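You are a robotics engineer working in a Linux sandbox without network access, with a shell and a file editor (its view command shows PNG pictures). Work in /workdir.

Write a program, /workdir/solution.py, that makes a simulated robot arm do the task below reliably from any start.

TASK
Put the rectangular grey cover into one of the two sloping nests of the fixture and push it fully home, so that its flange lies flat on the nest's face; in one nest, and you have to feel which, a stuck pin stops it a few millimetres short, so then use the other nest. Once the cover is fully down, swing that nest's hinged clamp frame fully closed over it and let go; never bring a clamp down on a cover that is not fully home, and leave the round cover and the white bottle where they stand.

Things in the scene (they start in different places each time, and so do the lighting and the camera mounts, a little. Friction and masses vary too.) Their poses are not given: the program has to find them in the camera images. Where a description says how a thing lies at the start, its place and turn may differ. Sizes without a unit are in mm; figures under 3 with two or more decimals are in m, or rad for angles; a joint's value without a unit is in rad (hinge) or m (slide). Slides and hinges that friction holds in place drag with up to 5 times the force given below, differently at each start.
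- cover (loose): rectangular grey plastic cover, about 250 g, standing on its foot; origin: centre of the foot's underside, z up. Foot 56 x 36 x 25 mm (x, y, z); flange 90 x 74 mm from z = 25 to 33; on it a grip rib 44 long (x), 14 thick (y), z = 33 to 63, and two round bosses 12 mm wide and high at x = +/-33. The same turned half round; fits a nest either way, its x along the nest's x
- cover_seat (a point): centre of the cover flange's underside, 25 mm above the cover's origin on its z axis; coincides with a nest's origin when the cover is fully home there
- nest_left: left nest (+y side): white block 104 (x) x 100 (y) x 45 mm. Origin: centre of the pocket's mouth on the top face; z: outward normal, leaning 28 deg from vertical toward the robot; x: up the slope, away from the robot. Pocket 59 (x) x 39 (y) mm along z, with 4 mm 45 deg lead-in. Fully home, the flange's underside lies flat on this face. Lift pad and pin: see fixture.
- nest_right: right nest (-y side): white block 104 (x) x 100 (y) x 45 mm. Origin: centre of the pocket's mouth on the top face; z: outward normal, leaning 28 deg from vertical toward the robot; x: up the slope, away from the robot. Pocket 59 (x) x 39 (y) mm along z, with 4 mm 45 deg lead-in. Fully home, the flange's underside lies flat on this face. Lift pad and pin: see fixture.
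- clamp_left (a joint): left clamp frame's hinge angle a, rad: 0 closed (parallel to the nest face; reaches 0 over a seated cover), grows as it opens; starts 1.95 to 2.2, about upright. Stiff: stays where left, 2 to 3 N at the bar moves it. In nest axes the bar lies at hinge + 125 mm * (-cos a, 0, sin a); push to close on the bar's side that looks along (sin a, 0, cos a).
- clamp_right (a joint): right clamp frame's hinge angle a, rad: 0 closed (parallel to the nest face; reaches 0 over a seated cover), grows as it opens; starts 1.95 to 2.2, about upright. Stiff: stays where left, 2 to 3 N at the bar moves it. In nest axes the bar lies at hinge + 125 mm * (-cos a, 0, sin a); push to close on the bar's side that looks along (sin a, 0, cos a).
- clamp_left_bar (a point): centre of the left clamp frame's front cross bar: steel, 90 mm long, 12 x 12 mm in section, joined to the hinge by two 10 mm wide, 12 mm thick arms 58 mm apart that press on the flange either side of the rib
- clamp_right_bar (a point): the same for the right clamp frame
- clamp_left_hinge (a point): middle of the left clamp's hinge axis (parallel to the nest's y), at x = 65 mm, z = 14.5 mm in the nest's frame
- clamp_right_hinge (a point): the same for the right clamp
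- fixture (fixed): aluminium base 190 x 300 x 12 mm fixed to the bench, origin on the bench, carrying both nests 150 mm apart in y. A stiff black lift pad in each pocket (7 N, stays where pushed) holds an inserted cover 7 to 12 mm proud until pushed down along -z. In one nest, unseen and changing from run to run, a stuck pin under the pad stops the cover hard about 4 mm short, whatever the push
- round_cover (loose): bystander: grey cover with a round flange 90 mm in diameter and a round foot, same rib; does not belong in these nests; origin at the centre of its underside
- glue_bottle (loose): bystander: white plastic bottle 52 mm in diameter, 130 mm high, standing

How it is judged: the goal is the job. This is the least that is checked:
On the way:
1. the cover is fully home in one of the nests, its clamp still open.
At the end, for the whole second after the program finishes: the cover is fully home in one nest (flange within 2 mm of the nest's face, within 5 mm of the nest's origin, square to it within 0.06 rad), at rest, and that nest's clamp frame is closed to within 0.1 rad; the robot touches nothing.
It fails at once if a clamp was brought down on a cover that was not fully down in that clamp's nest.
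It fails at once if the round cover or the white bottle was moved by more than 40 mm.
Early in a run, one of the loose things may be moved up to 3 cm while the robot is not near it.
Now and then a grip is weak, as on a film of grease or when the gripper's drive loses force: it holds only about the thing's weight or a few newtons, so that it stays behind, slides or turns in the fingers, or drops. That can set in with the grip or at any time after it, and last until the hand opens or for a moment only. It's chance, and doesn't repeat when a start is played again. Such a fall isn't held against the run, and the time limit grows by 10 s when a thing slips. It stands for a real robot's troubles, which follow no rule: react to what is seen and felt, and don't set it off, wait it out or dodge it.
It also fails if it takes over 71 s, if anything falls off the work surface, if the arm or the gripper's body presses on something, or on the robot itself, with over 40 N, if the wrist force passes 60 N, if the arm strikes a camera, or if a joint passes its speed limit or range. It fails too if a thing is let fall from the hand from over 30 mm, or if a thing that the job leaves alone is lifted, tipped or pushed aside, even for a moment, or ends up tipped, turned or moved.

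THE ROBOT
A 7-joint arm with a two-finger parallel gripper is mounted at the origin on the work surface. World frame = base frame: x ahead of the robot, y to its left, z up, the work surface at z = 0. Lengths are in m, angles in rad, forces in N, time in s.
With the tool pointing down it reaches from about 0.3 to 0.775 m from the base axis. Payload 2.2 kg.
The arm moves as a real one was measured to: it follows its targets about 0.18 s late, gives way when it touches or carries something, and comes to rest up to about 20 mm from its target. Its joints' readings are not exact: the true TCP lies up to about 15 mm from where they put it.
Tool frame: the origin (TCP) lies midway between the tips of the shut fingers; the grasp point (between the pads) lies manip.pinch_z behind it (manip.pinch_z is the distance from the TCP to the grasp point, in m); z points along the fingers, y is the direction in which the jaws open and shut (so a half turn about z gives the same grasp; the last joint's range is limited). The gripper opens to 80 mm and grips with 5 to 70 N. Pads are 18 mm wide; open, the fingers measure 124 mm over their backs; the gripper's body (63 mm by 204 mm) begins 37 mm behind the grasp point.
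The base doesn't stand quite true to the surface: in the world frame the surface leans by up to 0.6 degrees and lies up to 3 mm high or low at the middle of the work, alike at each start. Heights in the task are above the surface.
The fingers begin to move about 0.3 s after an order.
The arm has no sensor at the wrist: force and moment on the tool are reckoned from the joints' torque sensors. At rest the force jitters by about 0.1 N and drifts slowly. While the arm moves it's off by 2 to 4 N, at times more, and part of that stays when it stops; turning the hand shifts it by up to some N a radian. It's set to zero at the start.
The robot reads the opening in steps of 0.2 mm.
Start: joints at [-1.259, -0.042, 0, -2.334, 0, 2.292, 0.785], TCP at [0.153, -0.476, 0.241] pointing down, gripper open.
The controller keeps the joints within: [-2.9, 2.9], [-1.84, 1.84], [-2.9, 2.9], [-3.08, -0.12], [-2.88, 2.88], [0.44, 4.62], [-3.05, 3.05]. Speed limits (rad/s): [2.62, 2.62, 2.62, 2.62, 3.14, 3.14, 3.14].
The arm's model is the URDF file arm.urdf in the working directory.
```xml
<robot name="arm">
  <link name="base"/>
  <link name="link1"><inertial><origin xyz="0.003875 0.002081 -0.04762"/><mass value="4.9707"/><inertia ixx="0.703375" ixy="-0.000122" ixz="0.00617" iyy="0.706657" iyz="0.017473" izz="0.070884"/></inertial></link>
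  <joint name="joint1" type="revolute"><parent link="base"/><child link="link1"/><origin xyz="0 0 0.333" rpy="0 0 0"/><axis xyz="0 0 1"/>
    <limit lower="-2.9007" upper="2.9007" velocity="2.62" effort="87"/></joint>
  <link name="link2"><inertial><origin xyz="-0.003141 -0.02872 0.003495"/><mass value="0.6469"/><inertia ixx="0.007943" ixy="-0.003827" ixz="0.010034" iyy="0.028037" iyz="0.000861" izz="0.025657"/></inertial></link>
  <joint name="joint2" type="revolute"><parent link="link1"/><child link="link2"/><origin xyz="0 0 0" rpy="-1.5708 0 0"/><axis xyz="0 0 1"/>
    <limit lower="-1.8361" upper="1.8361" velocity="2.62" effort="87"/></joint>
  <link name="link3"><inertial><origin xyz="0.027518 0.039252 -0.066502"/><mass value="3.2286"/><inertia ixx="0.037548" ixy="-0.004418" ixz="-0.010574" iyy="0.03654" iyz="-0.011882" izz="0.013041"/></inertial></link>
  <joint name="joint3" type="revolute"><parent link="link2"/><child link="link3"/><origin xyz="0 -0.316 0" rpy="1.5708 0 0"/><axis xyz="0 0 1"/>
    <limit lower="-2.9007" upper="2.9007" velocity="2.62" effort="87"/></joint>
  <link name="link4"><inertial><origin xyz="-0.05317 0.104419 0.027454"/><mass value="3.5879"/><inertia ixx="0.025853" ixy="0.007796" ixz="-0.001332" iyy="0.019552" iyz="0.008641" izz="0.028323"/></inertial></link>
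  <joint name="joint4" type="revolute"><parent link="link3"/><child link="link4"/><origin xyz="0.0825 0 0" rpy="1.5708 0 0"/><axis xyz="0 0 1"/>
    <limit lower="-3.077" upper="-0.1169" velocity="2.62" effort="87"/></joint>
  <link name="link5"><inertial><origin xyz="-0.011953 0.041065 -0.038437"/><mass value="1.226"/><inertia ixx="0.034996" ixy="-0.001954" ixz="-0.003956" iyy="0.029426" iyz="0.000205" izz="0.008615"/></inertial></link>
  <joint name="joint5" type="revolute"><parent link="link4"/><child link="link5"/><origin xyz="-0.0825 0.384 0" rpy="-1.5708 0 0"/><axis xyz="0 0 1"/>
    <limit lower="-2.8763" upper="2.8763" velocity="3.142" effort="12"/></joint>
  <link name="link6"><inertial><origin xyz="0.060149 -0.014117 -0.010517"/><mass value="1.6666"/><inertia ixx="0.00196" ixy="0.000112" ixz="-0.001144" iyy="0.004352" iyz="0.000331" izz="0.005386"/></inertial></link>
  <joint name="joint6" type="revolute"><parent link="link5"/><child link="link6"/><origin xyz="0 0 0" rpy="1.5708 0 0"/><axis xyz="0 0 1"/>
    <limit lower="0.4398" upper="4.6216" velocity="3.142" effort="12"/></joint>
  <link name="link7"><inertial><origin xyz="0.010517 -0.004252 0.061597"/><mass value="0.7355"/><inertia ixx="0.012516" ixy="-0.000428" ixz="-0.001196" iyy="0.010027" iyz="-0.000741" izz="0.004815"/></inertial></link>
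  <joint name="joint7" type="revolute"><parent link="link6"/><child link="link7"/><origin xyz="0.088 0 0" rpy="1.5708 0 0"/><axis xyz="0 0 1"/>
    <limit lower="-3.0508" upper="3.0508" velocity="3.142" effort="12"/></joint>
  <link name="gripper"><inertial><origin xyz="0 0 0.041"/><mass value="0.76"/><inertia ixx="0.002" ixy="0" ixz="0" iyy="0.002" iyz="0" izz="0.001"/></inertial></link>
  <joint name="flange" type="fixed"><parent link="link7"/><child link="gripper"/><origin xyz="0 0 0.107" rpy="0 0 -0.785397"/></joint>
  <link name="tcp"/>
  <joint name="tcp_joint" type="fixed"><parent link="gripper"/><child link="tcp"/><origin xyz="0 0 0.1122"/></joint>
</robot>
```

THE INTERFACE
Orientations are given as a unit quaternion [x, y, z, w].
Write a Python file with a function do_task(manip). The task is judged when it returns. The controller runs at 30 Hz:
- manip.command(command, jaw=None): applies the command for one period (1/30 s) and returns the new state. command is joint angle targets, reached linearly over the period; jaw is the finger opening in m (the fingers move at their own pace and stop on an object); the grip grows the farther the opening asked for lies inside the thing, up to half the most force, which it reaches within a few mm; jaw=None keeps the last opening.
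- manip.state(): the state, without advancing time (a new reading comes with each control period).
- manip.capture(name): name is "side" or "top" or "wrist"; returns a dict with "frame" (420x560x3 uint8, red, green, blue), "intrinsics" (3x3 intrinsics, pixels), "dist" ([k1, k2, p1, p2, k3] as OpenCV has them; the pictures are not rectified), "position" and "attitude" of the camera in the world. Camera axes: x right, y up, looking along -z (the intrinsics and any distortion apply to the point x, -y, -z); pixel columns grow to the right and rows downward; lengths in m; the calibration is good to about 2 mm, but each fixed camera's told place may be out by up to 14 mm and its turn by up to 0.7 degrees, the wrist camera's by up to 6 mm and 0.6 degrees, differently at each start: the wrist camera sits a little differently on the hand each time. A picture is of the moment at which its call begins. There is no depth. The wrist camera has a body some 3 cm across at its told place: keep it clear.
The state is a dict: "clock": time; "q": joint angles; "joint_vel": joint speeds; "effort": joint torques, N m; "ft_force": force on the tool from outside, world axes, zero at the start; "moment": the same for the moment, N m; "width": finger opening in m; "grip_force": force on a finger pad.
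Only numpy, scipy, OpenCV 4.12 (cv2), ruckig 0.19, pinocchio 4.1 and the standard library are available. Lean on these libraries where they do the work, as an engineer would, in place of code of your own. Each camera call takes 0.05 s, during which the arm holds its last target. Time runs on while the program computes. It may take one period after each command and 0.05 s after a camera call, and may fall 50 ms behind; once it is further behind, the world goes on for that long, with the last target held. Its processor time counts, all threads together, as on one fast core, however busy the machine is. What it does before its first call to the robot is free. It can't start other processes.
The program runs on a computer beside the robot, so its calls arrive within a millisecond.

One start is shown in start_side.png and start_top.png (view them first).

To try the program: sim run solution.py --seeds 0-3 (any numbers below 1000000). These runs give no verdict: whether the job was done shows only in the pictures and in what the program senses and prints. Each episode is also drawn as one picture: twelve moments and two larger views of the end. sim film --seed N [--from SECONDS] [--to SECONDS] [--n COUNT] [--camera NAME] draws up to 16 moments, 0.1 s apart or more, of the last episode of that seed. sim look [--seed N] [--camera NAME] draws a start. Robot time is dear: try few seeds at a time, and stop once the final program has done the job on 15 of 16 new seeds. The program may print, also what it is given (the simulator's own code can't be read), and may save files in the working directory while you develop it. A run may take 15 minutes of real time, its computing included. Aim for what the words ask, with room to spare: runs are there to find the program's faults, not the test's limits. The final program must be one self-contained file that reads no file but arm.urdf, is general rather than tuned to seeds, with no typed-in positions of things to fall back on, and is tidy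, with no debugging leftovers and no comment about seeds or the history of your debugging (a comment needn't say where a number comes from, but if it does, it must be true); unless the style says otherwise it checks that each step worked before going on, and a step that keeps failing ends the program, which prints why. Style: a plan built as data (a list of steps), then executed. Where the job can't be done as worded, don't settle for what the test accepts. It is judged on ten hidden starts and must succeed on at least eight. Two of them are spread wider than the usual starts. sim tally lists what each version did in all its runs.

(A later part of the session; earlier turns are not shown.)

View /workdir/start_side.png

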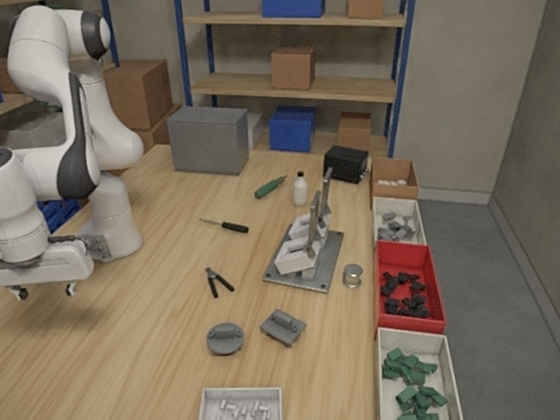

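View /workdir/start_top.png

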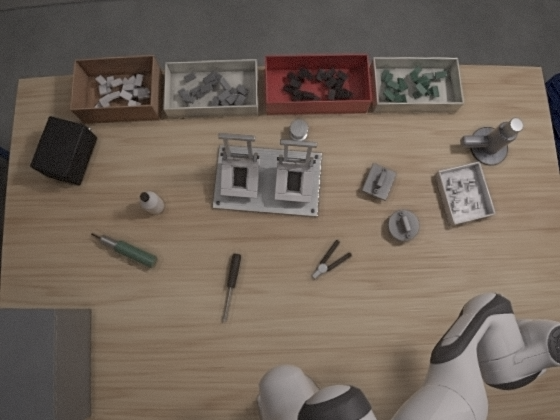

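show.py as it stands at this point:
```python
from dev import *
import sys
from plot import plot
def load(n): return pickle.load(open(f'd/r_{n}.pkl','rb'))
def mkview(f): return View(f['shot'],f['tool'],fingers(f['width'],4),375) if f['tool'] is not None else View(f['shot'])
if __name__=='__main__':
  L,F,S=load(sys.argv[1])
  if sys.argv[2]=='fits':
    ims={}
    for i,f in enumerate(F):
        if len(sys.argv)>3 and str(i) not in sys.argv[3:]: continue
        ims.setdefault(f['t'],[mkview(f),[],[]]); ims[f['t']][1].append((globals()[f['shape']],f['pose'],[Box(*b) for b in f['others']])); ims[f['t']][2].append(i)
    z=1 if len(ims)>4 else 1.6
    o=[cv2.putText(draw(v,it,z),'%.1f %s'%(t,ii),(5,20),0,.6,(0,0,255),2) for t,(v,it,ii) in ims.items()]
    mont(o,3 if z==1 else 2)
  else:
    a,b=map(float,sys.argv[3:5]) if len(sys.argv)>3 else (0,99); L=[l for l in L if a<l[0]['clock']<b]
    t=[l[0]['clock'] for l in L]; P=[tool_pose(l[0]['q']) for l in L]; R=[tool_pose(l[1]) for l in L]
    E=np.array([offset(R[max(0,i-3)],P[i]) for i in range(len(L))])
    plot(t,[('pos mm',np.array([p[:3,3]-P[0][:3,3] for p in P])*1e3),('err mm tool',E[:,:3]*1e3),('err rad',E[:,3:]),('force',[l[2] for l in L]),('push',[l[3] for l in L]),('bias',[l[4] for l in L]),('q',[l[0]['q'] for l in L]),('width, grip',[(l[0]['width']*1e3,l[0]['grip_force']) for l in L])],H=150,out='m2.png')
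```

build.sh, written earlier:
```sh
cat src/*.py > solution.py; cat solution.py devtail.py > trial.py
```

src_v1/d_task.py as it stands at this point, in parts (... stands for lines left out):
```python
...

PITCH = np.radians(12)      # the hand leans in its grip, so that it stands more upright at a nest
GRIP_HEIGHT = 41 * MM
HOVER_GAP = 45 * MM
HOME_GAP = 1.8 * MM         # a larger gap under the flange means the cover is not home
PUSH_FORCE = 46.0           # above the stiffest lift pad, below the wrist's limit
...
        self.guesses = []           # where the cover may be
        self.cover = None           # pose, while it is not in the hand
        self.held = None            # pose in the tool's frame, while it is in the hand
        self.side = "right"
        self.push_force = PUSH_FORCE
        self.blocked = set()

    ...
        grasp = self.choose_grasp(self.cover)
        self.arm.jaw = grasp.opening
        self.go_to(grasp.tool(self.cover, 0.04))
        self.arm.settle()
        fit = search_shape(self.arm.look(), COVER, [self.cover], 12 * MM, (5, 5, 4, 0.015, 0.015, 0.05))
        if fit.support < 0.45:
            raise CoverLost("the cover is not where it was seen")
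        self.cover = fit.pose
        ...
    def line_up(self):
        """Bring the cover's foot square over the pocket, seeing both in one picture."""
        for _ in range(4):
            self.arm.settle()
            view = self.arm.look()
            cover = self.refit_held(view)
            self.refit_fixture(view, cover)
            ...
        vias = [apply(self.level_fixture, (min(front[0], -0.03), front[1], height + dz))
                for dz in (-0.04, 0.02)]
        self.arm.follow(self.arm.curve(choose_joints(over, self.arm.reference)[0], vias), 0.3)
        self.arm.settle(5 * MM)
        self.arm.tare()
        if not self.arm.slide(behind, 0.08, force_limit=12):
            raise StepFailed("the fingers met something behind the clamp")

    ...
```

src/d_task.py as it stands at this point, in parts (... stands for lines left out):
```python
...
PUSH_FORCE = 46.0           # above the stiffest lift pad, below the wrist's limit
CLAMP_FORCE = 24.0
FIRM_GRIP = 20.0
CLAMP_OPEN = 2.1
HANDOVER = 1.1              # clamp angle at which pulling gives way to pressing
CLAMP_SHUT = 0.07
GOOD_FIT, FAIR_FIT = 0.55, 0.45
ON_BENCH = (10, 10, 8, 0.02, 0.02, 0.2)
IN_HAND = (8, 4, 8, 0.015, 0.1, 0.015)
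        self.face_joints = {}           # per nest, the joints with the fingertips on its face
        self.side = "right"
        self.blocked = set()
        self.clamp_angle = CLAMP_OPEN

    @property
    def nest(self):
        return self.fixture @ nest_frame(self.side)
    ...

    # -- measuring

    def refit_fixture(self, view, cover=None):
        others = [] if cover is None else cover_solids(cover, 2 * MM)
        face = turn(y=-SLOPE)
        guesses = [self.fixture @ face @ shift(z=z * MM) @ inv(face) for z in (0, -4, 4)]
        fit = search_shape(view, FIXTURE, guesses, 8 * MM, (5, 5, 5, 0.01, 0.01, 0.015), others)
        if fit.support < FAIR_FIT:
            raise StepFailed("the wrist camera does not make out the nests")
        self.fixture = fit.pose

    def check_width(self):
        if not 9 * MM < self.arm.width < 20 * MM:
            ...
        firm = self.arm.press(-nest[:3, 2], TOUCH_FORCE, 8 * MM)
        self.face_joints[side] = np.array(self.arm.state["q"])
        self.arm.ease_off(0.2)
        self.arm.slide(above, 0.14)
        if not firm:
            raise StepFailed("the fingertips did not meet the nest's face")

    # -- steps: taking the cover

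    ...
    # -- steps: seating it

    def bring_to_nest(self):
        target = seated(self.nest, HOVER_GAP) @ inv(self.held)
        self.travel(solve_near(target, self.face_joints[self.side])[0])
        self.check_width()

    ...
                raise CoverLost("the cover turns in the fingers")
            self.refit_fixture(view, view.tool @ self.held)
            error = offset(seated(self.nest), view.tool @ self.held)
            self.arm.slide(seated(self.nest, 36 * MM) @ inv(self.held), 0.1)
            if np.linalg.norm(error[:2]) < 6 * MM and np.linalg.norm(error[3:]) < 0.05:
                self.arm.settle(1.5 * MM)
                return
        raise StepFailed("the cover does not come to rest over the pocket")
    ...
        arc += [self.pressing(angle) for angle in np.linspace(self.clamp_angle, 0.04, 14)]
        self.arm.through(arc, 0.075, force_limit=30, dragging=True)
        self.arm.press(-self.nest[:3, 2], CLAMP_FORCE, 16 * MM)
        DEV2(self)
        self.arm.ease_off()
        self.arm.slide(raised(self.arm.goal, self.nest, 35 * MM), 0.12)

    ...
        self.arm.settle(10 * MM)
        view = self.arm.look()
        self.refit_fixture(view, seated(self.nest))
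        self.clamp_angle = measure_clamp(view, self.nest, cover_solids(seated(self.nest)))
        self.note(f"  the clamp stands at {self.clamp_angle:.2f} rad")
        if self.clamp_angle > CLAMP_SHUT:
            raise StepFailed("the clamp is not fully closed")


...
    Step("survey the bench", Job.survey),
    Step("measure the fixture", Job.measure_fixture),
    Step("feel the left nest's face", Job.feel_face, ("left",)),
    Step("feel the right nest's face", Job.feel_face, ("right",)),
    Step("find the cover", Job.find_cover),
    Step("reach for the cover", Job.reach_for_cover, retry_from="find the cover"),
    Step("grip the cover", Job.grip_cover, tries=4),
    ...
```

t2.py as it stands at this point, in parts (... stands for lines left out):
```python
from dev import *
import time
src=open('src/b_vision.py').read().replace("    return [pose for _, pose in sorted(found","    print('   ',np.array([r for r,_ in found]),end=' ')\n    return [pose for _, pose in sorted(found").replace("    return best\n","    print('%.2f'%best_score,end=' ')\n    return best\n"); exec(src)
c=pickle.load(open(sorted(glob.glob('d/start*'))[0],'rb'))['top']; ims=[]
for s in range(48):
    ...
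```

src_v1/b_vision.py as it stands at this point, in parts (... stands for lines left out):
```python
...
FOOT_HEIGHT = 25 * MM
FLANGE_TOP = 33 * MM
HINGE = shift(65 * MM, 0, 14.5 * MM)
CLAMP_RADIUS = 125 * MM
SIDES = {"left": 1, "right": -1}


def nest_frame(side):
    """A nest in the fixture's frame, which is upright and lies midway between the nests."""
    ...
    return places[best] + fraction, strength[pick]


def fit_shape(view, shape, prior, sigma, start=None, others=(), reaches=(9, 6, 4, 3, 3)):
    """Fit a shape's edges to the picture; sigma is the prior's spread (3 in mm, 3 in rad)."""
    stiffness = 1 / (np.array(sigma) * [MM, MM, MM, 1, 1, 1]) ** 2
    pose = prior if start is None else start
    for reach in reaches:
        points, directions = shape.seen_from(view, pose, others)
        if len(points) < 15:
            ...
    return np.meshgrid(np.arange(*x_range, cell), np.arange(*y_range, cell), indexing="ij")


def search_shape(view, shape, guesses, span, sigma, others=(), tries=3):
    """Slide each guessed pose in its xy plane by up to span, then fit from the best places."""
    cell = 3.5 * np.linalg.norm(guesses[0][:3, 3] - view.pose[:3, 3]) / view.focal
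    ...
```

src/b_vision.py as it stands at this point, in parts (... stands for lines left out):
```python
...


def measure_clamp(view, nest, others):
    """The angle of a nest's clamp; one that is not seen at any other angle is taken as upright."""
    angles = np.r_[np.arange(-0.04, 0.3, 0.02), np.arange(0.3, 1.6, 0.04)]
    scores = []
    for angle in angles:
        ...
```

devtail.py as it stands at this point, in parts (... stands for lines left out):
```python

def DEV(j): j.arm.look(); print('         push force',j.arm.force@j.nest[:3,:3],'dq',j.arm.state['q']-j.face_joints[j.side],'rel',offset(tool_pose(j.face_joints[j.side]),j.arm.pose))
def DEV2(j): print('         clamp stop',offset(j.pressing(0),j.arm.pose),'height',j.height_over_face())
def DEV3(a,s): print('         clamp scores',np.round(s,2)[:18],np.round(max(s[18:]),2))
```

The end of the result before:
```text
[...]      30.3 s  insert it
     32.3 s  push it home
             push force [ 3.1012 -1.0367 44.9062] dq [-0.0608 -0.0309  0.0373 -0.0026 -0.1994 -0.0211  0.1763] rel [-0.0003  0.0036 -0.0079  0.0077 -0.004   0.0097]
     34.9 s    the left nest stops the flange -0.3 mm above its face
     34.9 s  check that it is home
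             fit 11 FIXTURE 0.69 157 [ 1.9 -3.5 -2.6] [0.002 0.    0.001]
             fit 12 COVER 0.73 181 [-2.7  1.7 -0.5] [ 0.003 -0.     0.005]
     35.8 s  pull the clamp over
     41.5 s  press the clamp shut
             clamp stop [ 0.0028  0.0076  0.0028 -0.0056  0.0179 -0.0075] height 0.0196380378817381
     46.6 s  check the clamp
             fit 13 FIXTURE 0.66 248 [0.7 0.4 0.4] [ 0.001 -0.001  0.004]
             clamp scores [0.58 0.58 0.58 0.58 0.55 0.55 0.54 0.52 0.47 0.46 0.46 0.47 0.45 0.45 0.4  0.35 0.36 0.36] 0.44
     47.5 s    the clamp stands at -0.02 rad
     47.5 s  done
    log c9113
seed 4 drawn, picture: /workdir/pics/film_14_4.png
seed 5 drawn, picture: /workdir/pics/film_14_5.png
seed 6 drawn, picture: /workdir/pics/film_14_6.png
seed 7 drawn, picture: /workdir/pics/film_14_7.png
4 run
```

```bash
cd /workdir; python show.py c9113 fits 0 7 8 9 10 11 12; python show.py c9113 plot
```

View /workdir/m.png

View /workdir/m2.png

View /workdir/pics/film_14_4.png

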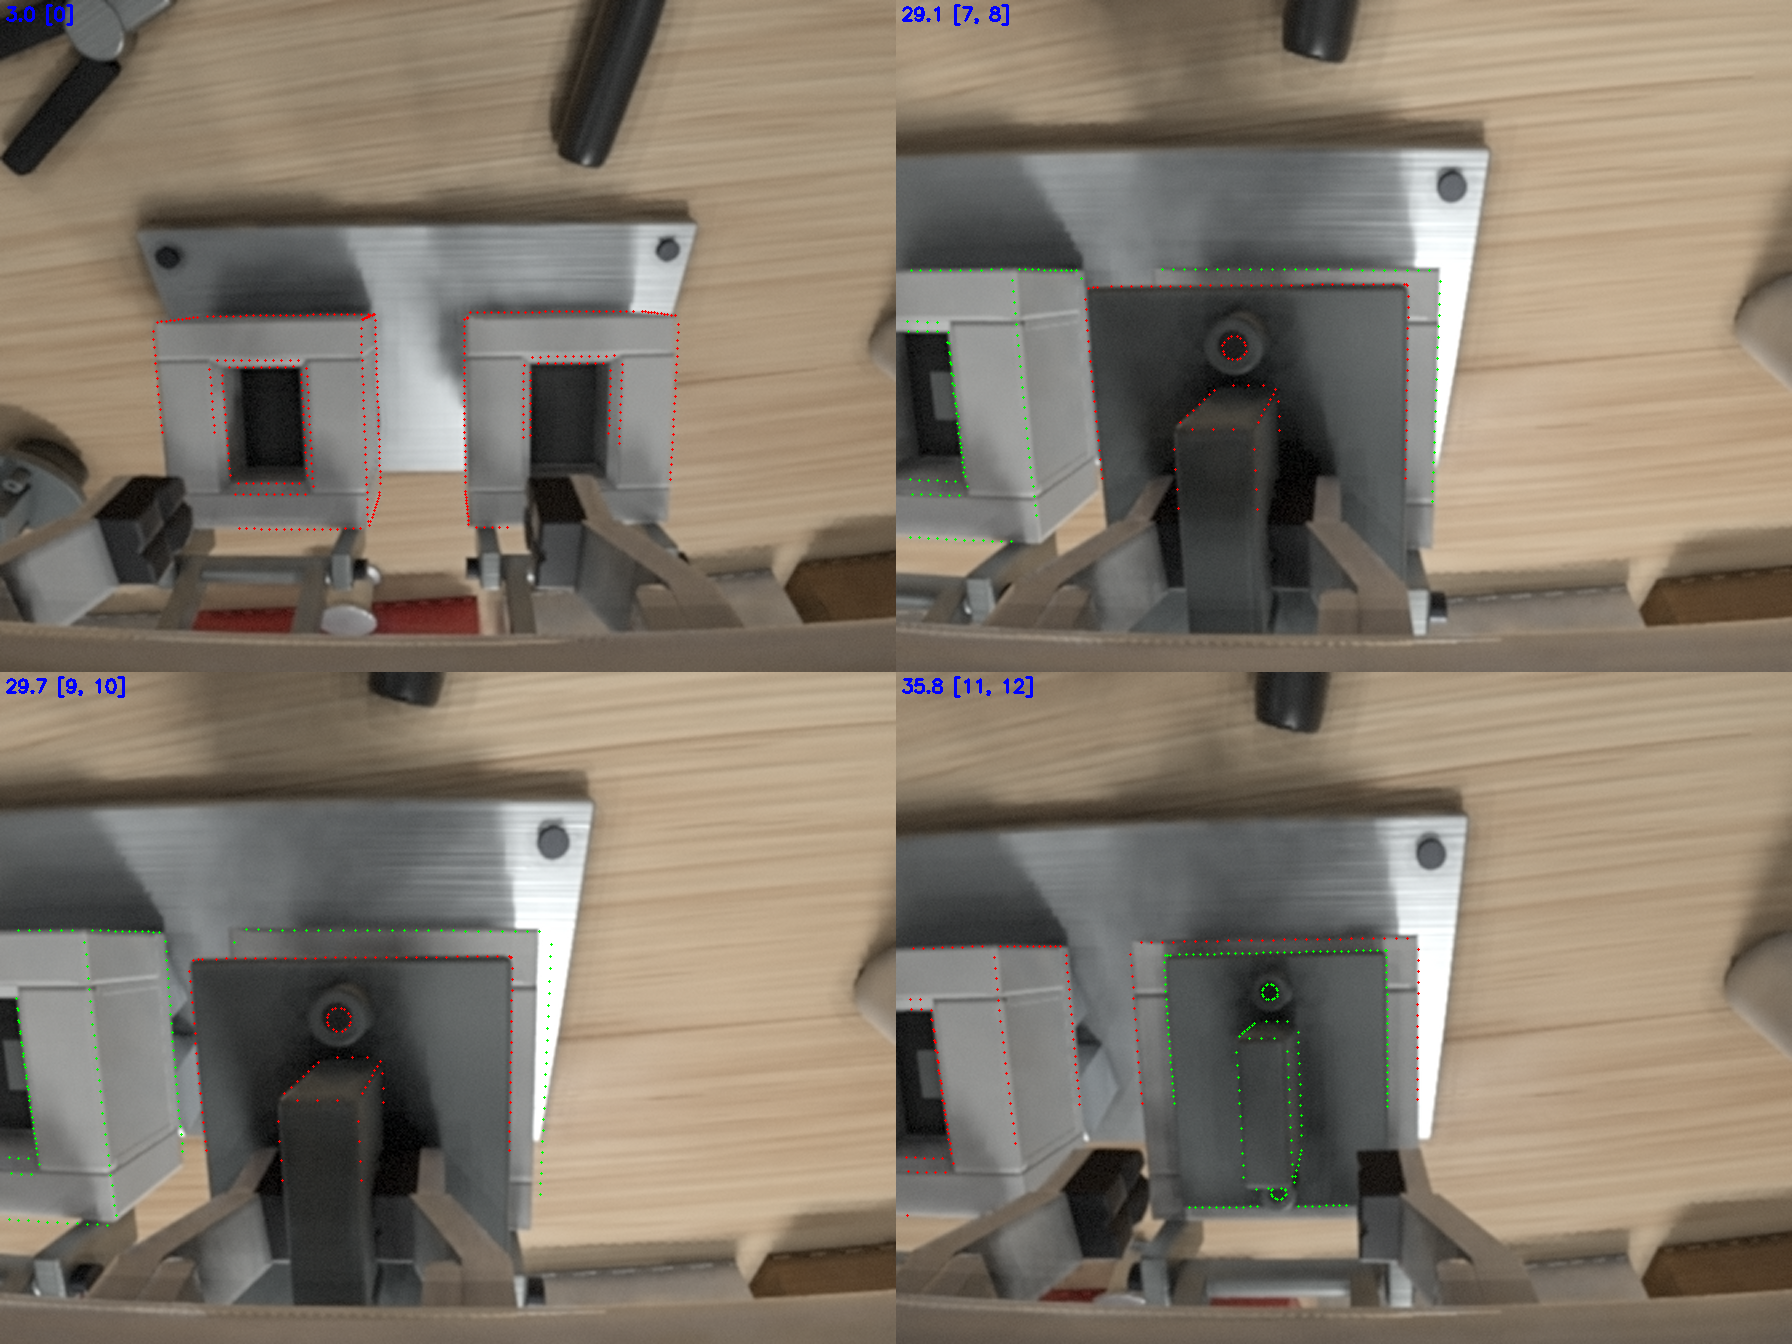

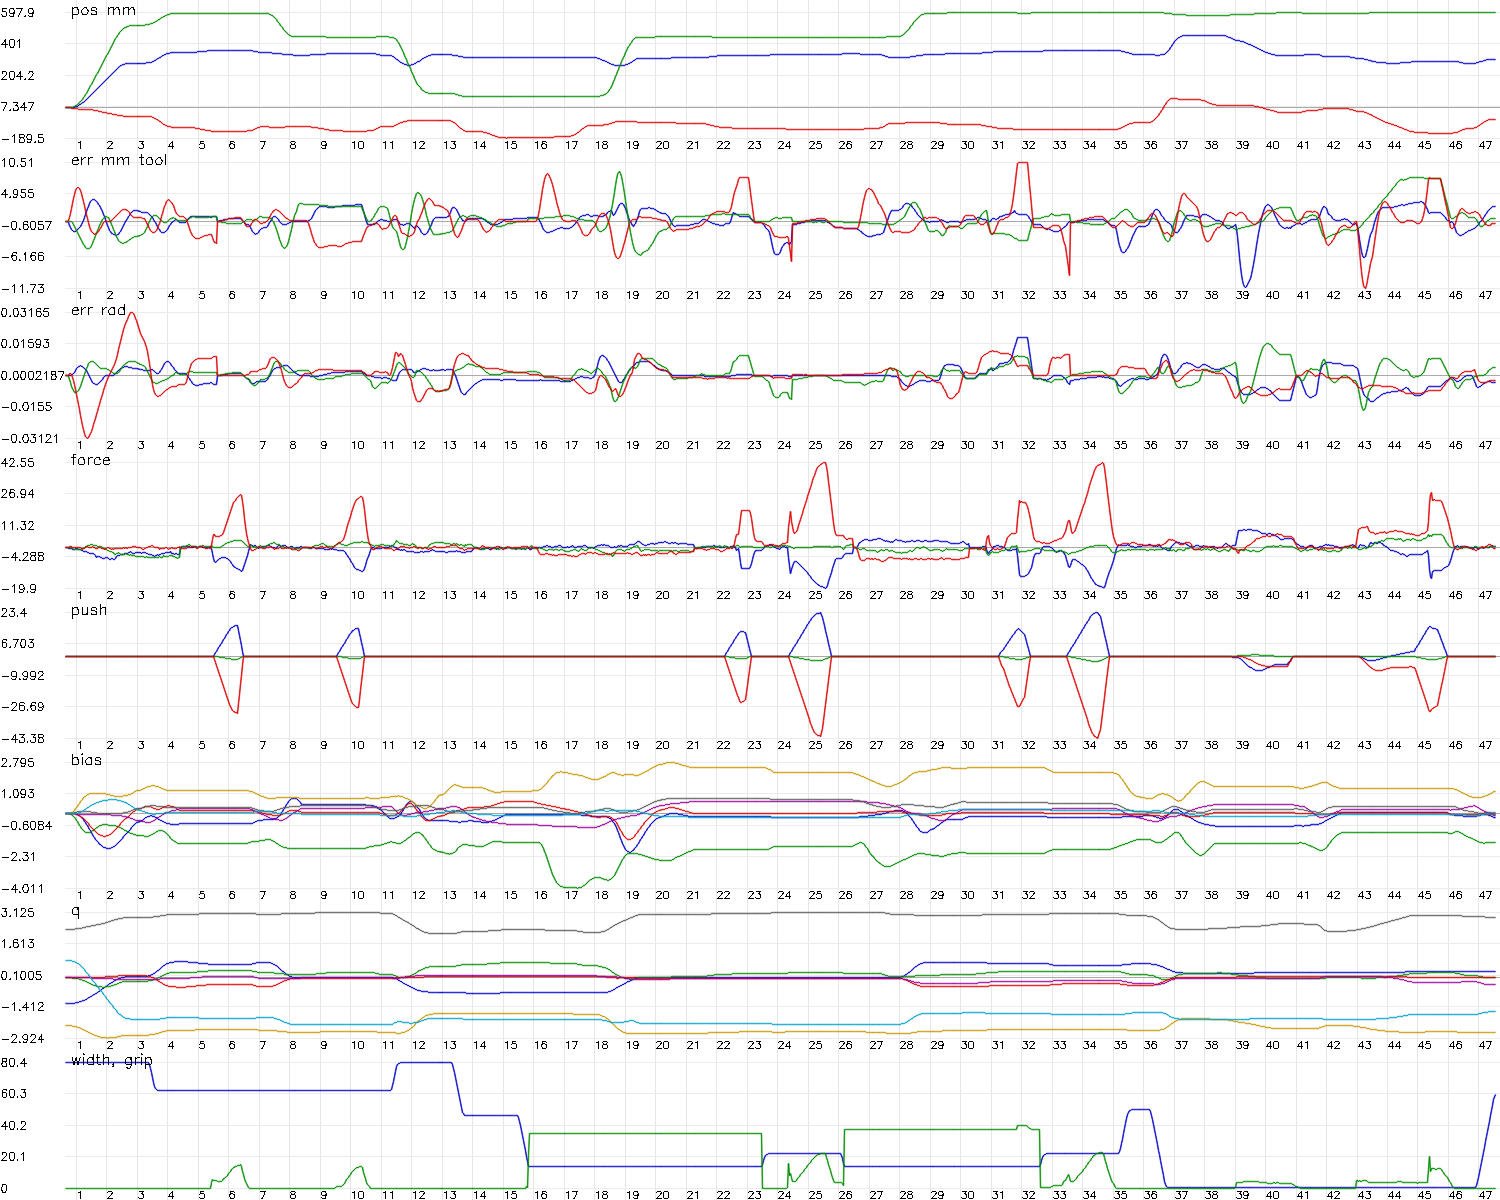

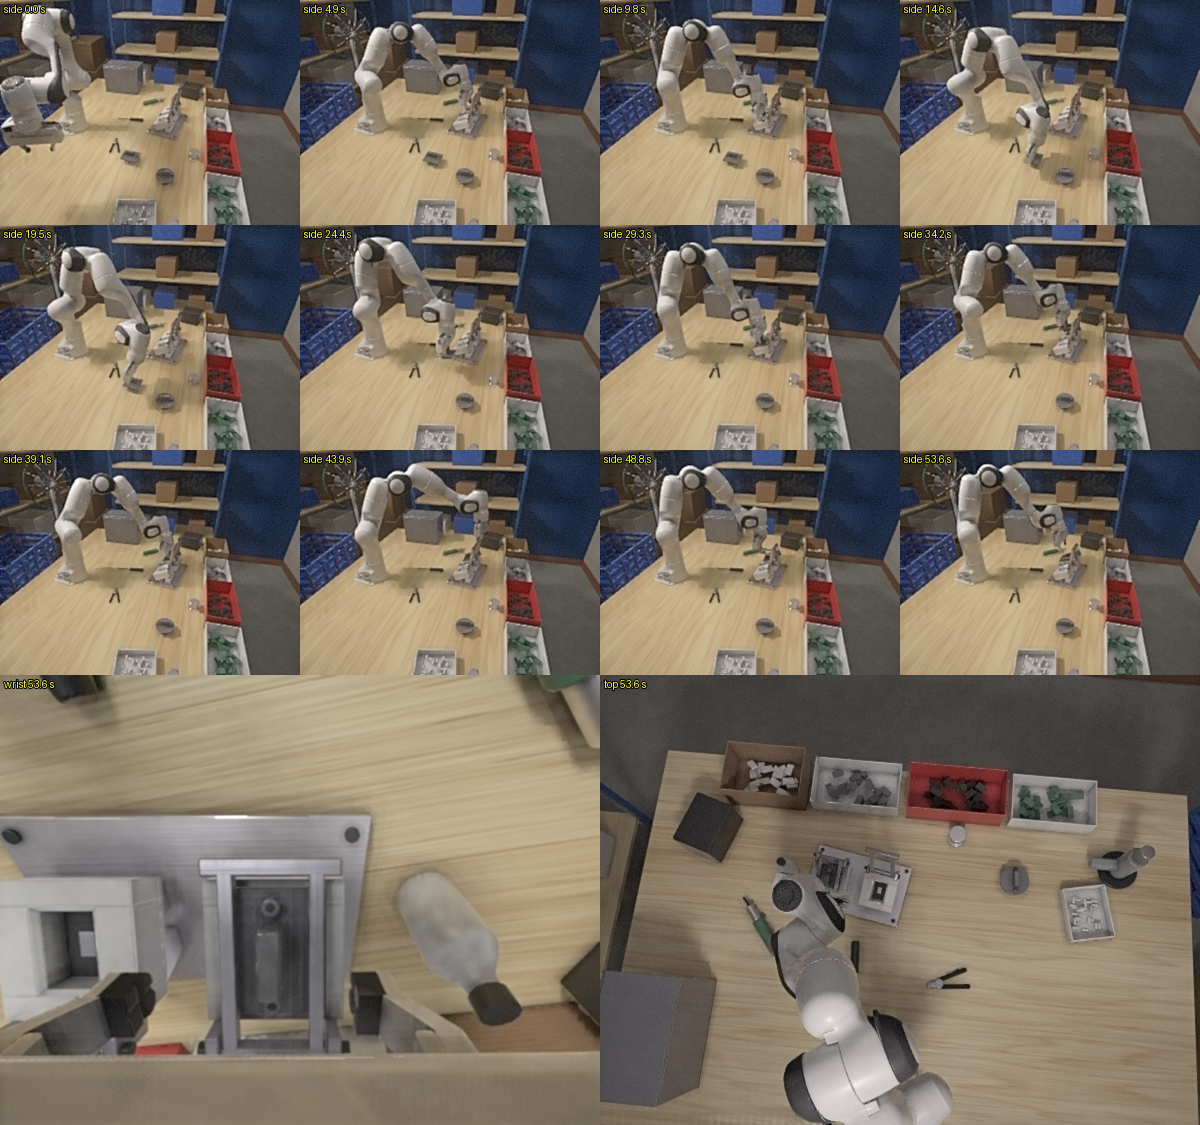

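```bash
cd /workdir; python - <<'E'
from show import *
ims=[]
for n in ['b8099','39e27','0db9b','74941','d3140','c9113']:
    L,F,S=load(n); FF=[f for f in F if f['shape']=='FIXTURE']
    for f in (FF[0],FF[-2],FF[-1]):
        v=mkview(f); N=f['pose']@nest_frame('right')
        x,y=np.meshgrid(np.arange(-45,45,.4),np.arange(-40,50,.4))
        ims.append((v.sample(v.project(apply(N,np.stack([x,y,x*0-19],-1)*MM)))*2).clip(0,255).astype('u1'))
mont(ims,6)
E
```

View /workdir/m.png

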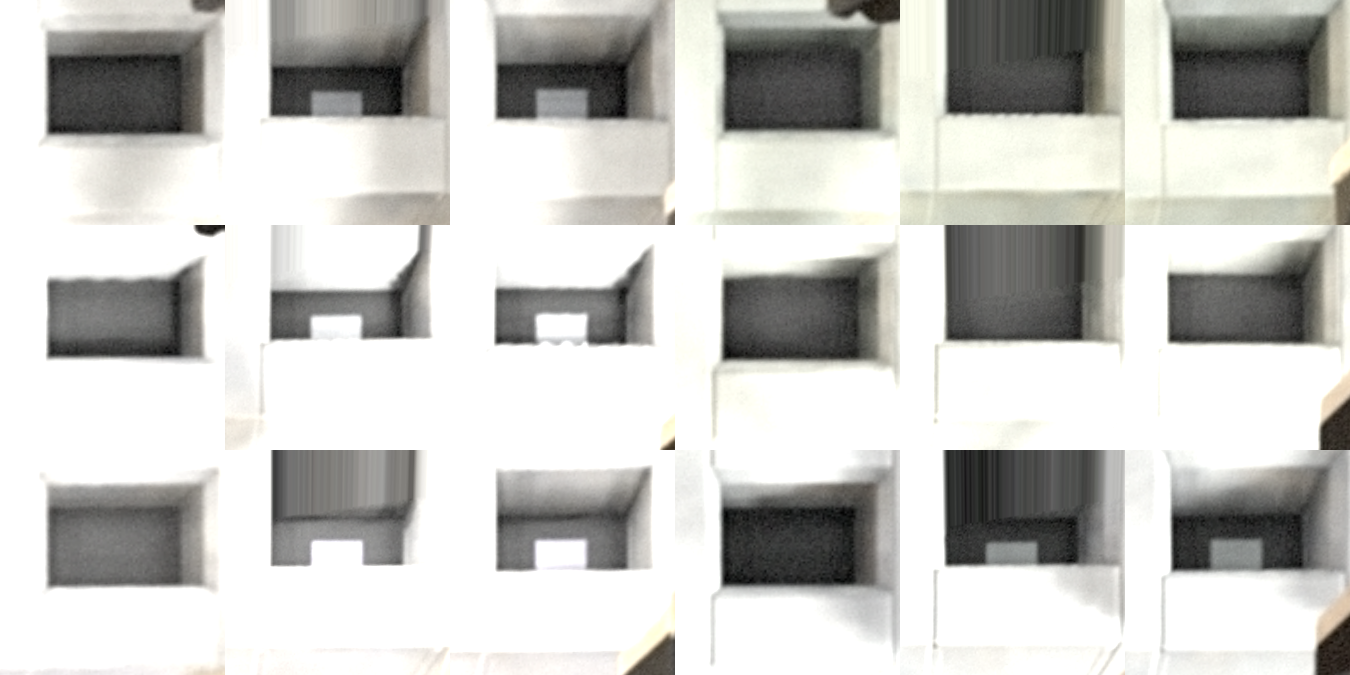

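```bash
cd /workdir; python - <<'E'
s=open('src/d_task.py').read()
def rep(a,b,n=1):
    global s
    assert s.count(a)>=1,a
    s=s.replace(a,b)
rep('''        self.side = "right"
''','''        self.fixture_from = {}          # per nest, the fixture's pose as seen from over it
        self.side = "right"
''')
rep('''    def refit_fixture(self, view, cover=None):
        others = [] if cover is None else cover_solids(cover, 2 * MM)
        face = turn(y=-SLOPE)
        guesses = [self.fixture @ face @ shift(z=z * MM) @ inv(face) for z in (0, -4, 4)]
        fit = search_shape(view, FIXTURE, guesses, 8 * MM, (5, 5, 5, 0.01, 0.01, 0.015), others)
        if fit.support < FAIR_FIT:
            raise StepFailed("the wrist camera does not make out the nests")
        self.fixture = fit.pose
''','''    def refit_fixture(self, view, cover):
        """Trim the fixture's pose, as far as it shows past the cover."""
        known, local = self.fixture_from[self.side], nest_frame(self.side)
        fit = fit_shape(view, FIXTURE, known, (2, 2, 2, 0.005, 0.005, 0.005),
                        cover_solids(cover, 2 * MM), reaches=(7, 5, 4, 3))
        moved = np.linalg.norm(offset(known @ local, fit.pose @ local)[:3])
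        DEV4(self, fit, known, local)
        self.fixture = fit.pose if fit.support > GOOD_FIT and moved < 4 * MM else known
''')
rep('''        self.arm.slide(above, 0.14)
        if not firm:
            raise StepFailed("the fingertips did not meet the nest's face")
''','''        self.arm.slide(raised(on_face, nest, 55 * MM), 0.14)
        if not firm:
            raise StepFailed("the fingertips did not meet the nest's face")

    def measure_nest(self, side):
        """The joints' errors differ from place to place, so each nest is measured from over it."""
        self.arm.settle(5 * MM)
        guesses = [self.fixture @ shift(z=z * MM) for z in (0, -4, 4)]
        fit = search_shape(self.arm.look(), FIXTURE, guesses, 9 * MM, (5, 5, 5, 0.01, 0.01, 0.015))
        if fit.support < FAIR_FIT:
            raise StepFailed("the wrist camera does not make out the nest")
        self.fixture = self.fixture_from[side] = fit.pose
''')
rep('''    Step("feel the right nest's face", Job.feel_face, ("right",)),
''','''    Step("measure the left nest", Job.measure_nest, ("left",)),
    Step("feel the right nest's face", Job.feel_face, ("right",)),
    Step("measure the right nest", Job.measure_nest, ("right",)),
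''')
rep('''        target = seated(self.nest, HOVER_GAP) @ inv(self.held)
''','''        self.fixture = self.fixture_from[self.side]
        target = seated(self.nest, HOVER_GAP) @ shift(6 * MM) @ inv(self.held)
''')
rep("HOVER_GAP = 45","HOVER_GAP = 42")
rep('''            self.arm.slide(seated(self.nest, 36 * MM) @ inv(self.held), 0.1)
            if np.linalg.norm(error[:2]) < 6 * MM and np.linalg.norm(error[3:]) < 0.05:
''','''            aligned = np.linalg.norm(error[:2]) < 12 * MM and np.linalg.norm(error[3:]) < 0.05
            self.arm.slide(seated(self.nest, 31 * MM if aligned else HOVER_GAP) @ inv(self.held), 0.1)
            if aligned:
''')
rep('''            self.arm.settle()
            view = self.arm.look()
            swing''','''            self.arm.settle(5 * MM)
            view = self.arm.look()
            swing''')
rep('''        DEV2(self)
''','''        self.bar_gap = self.height_over_face() - BAR_TOP
''')
rep('''        self.clamp_angle = measure_clamp(view, self.nest, cover_solids(seated(self.nest)))
        self.note(f"  the clamp stands at {self.clamp_angle:.2f} rad")
        if self.clamp_angle > CLAMP_SHUT:
            raise''','''        seen = measure_clamp(view, self.nest, cover_solids(seated(self.nest)))
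        self.note(f"  the bar was felt {self.bar_gap / MM:.1f} mm above its closed place")
        if seen > 0.35 or abs(self.bar_gap) > 4 * MM:
            self.clamp_angle = min(seen + 0.15, CLAMP_OPEN)
            raise''')
rep("CLAMP_OPEN = 2.1\n",""); rep("CLAMP_SHUT = 0.07\n","")
rep('''        self.clamp_angle = CLAMP_OPEN
''','''        self.clamp_angle = CLAMP_OPEN
        self.bar_gap = np.inf           # how far above its closed place the bar was felt to stop
''')
open('src/d_task.py','w').write(s)
s=open('src/b_vision.py').read()
rep("CLAMP_RADIUS = 125 * MM\n","CLAMP_RADIUS = 125 * MM\nCLAMP_OPEN = 2.1\nBAR_TOP = 20.5 * MM         # over the nest's face, with the clamp closed\n")
rep("else 2.1","else CLAMP_OPEN")
rep("np.r_[np.arange(-0.04, 0.3, 0.02), np.arange(0.3, 1.6, 0.04)]","np.arange(0, 1.6, 0.04)")
rep("The angle of a nest's clamp; one that is not seen at any other angle is taken as upright.","The rough angle of a nest's clamp; one that is not seen at all is taken as upright.")
rep("sigma, start=None, others=()","sigma, others=()"); rep("    pose = prior if start is None else start\n","    pose = prior\n")
open('src/b_vision.py','w').write(s)
s=open('devtail.py').read()
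s+='''def DEV4(j,fit,known,local): print('         trim %.2f'%fit.support,fit.count,(offset(known@local,fit.pose@local)*1e3).round(1))
'''
s=s.replace("print('         clamp scores',np.round(s,2)[:18],np.round(max(s[18:]),2))","print('         clamp seen',a[np.argmax(s)],np.round(s,2)[::4])")
open('devtail.py','w').write(s)
E
cat > drop.py <<'E'

# test only: slacken the grip at a set moment of the carry, then photograph the result
class _Stop(BaseException): pass
def _feel(self,side):
    self.fixture_from[side]=self.fixture; self.face_joints[side]=choose_joints(self.fixture@nest_frame(side)@hand_down(),self.arm.reference)[0]
PLAN[:]=[s for s in PLAN if 'measure the left' not in s.name and 'measure the right' not in s.name]
for _s in PLAN:
    if 'feel' in _s.name: _s.action=_feel
_T=[None]; _t2=Arm.tick
def _tick2(self,*a,**k):
    if _T[0] is not None and self.state['clock']>_T[0] and self.jaw==SHUT: self.jaw=.0145; _T[0]=None; _T.append(self.state['clock'])
    if len(_T)==2 and self.state['clock']>_T[1]+.36: _T.append(self.pose)
    _t2(self,*a,**k)
Arm.tick=_tick2
def _bring(self):
    k=int(abs(_SHOTS[0][1]['position'][0])*1e6)%1000/1000; _T[0]=self.arm.state['clock']-.3+1.8*k; print('drop at',k)
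    Job.bring_to_nest(self) if False else self.travel(solve_near(seated(self.nest, HOVER_GAP) @ shift(6 * MM) @ inv(self.held), self.face_joints[self.side])[0])
    self.arm.wait(1.0); self.held=None; self.arm.jaw=OPEN
    p=apply(inv(self.fixture),_T[2][:3,3]); print('lost at',p)
    self.arm.slide(raised(self.arm.goal,self.nest,.05),.14)
    self.look_from_above(shift(*_T[2][:2,3],.04)@turn(z=heading(self.fixture))); self.arm.look('side')
    _pk.dump((_SHOTS[-2:],self.fixture,_T[2]),open('d/drop_%03d.pkl'%(k*1000),'wb'))
    raise ZeroDivisionError
for _s in PLAN:
    if 'bring' in _s.name: _s.action=_bring
VERBOSE=False
E
sh build.sh; cat trial.py drop.py > trial2.py; sim run trial2.py --seeds 8-15 | grep -E "seed|drop at|lost at|Error|peaks|  the "; python - <<'E'
from show import *
o=[]
for p in sorted(glob.glob('d/drop_*')):
    S,F,T=pickle.load(open(p,'rb')); o.append(cv2.putText(S[0][1]['frame'].copy(),p[2:],(5,20),0,.6,(0,0,255),2))
mont(o,3)
E
```

View /workdir/m.png

```text
seed 8: ran (14.92 s, 0.44 s of it while the program computed)
  peaks (forces smoothed over 0.04 s; joint_speed as a share of its limit): {'wrist_N': 3.79, 'joint_speed': 0.6}
    drop at 0.311
    lost at [-0.0731 -0.1819  0.0423]
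        raise ZeroDivisionError
    ZeroDivisionError
seed 9: ran (15.34 s, 0.46 s of it while the program computed)
  peaks (forces smoothed over 0.04 s; joint_speed as a share of its limit): {'wrist_N': 4.27, 'joint_speed': 0.6}
    drop at 0.989
    lost at [-0.0235 -0.0781  0.0544]
        raise ZeroDivisionError
    ZeroDivisionError
seed 10: ran (15.08 s, 0.43 s of it while the program computed)
  peaks (forces smoothed over 0.04 s; joint_speed as a share of its limit): {'wrist_N': 4.39, 'joint_speed': 0.6}
    drop at 0.984
    lost at [-0.0245 -0.0725  0.0554]
        raise ZeroDivisionError
    ZeroDivisionError
seed 11: ran (16.4 s, 0.52 s of it while the program computed)
  peaks (forces smoothed over 0.04 s; joint_speed as a share of its limit): {'wrist_N': 4.18, 'joint_speed': 0.55}
    drop at 0.177
    lost at [-0.043  -0.4552  0.0309]
        raise ZeroDivisionError
    ZeroDivisionError
seed 12: ran (15.69 s, 0.57 s of it while the program computed)
  peaks (forces smoothed over 0.04 s; joint_speed as a share of its limit): {'wrist_N': 4.21, 'joint_speed': 0.6}
    drop at 0.875
    lost at [-0.0278 -0.079   0.0551]
        raise ZeroDivisionError
    ZeroDivisionError
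seed 13: ran (15.57 s, 0.52 s of it while the program computed)
  peaks (forces smoothed over 0.04 s; joint_speed as a share of its limit): {'wrist_N': 4.03, 'joint_speed': 0.6}
    drop at 0.746
    lost at [-0.0311 -0.0848  0.0538]
        raise ZeroDivisionError
    ZeroDivisionError
seed 14: ran (15.77 s, 0.66 s of it while the program computed)
  peaks (forces smoothed over 0.04 s; joint_speed as a share of its limit): {'wrist_N': 3.75, 'joint_speed': 0.59}
    drop at 0.512
    lost at [-0.0606 -0.174   0.0572]
        raise ZeroDivisionError
    ZeroDivisionError
seed 15: ran (16.72 s, 0.47 s of it while the program computed)
  peaks (forces smoothed over 0.04 s; joint_speed as a share of its limit): {'wrist_N': 3.76, 'joint_speed': 0.5}
    drop at 0.377
    lost at [-0.0403 -0.4209  0.0526]
        raise ZeroDivisionError
    ZeroDivisionError
seed 8 drawn, picture: /workdir/pics/film_22_8.png
seed 9 drawn, picture: /workdir/pics/film_22_9.png
seed 10 drawn, picture: /workdir/pics/film_22_10.png
seed 11 drawn, picture: /workdir/pics/film_22_11.png
seed 12 drawn, picture: /workdir/pics/film_22_12.png
seed 13 drawn, picture: /workdir/pics/film_22_13.png
seed 14 drawn, picture: /workdir/pics/film_22_14.png
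seed 15 drawn, picture: /workdir/pics/film_22_15.png
```

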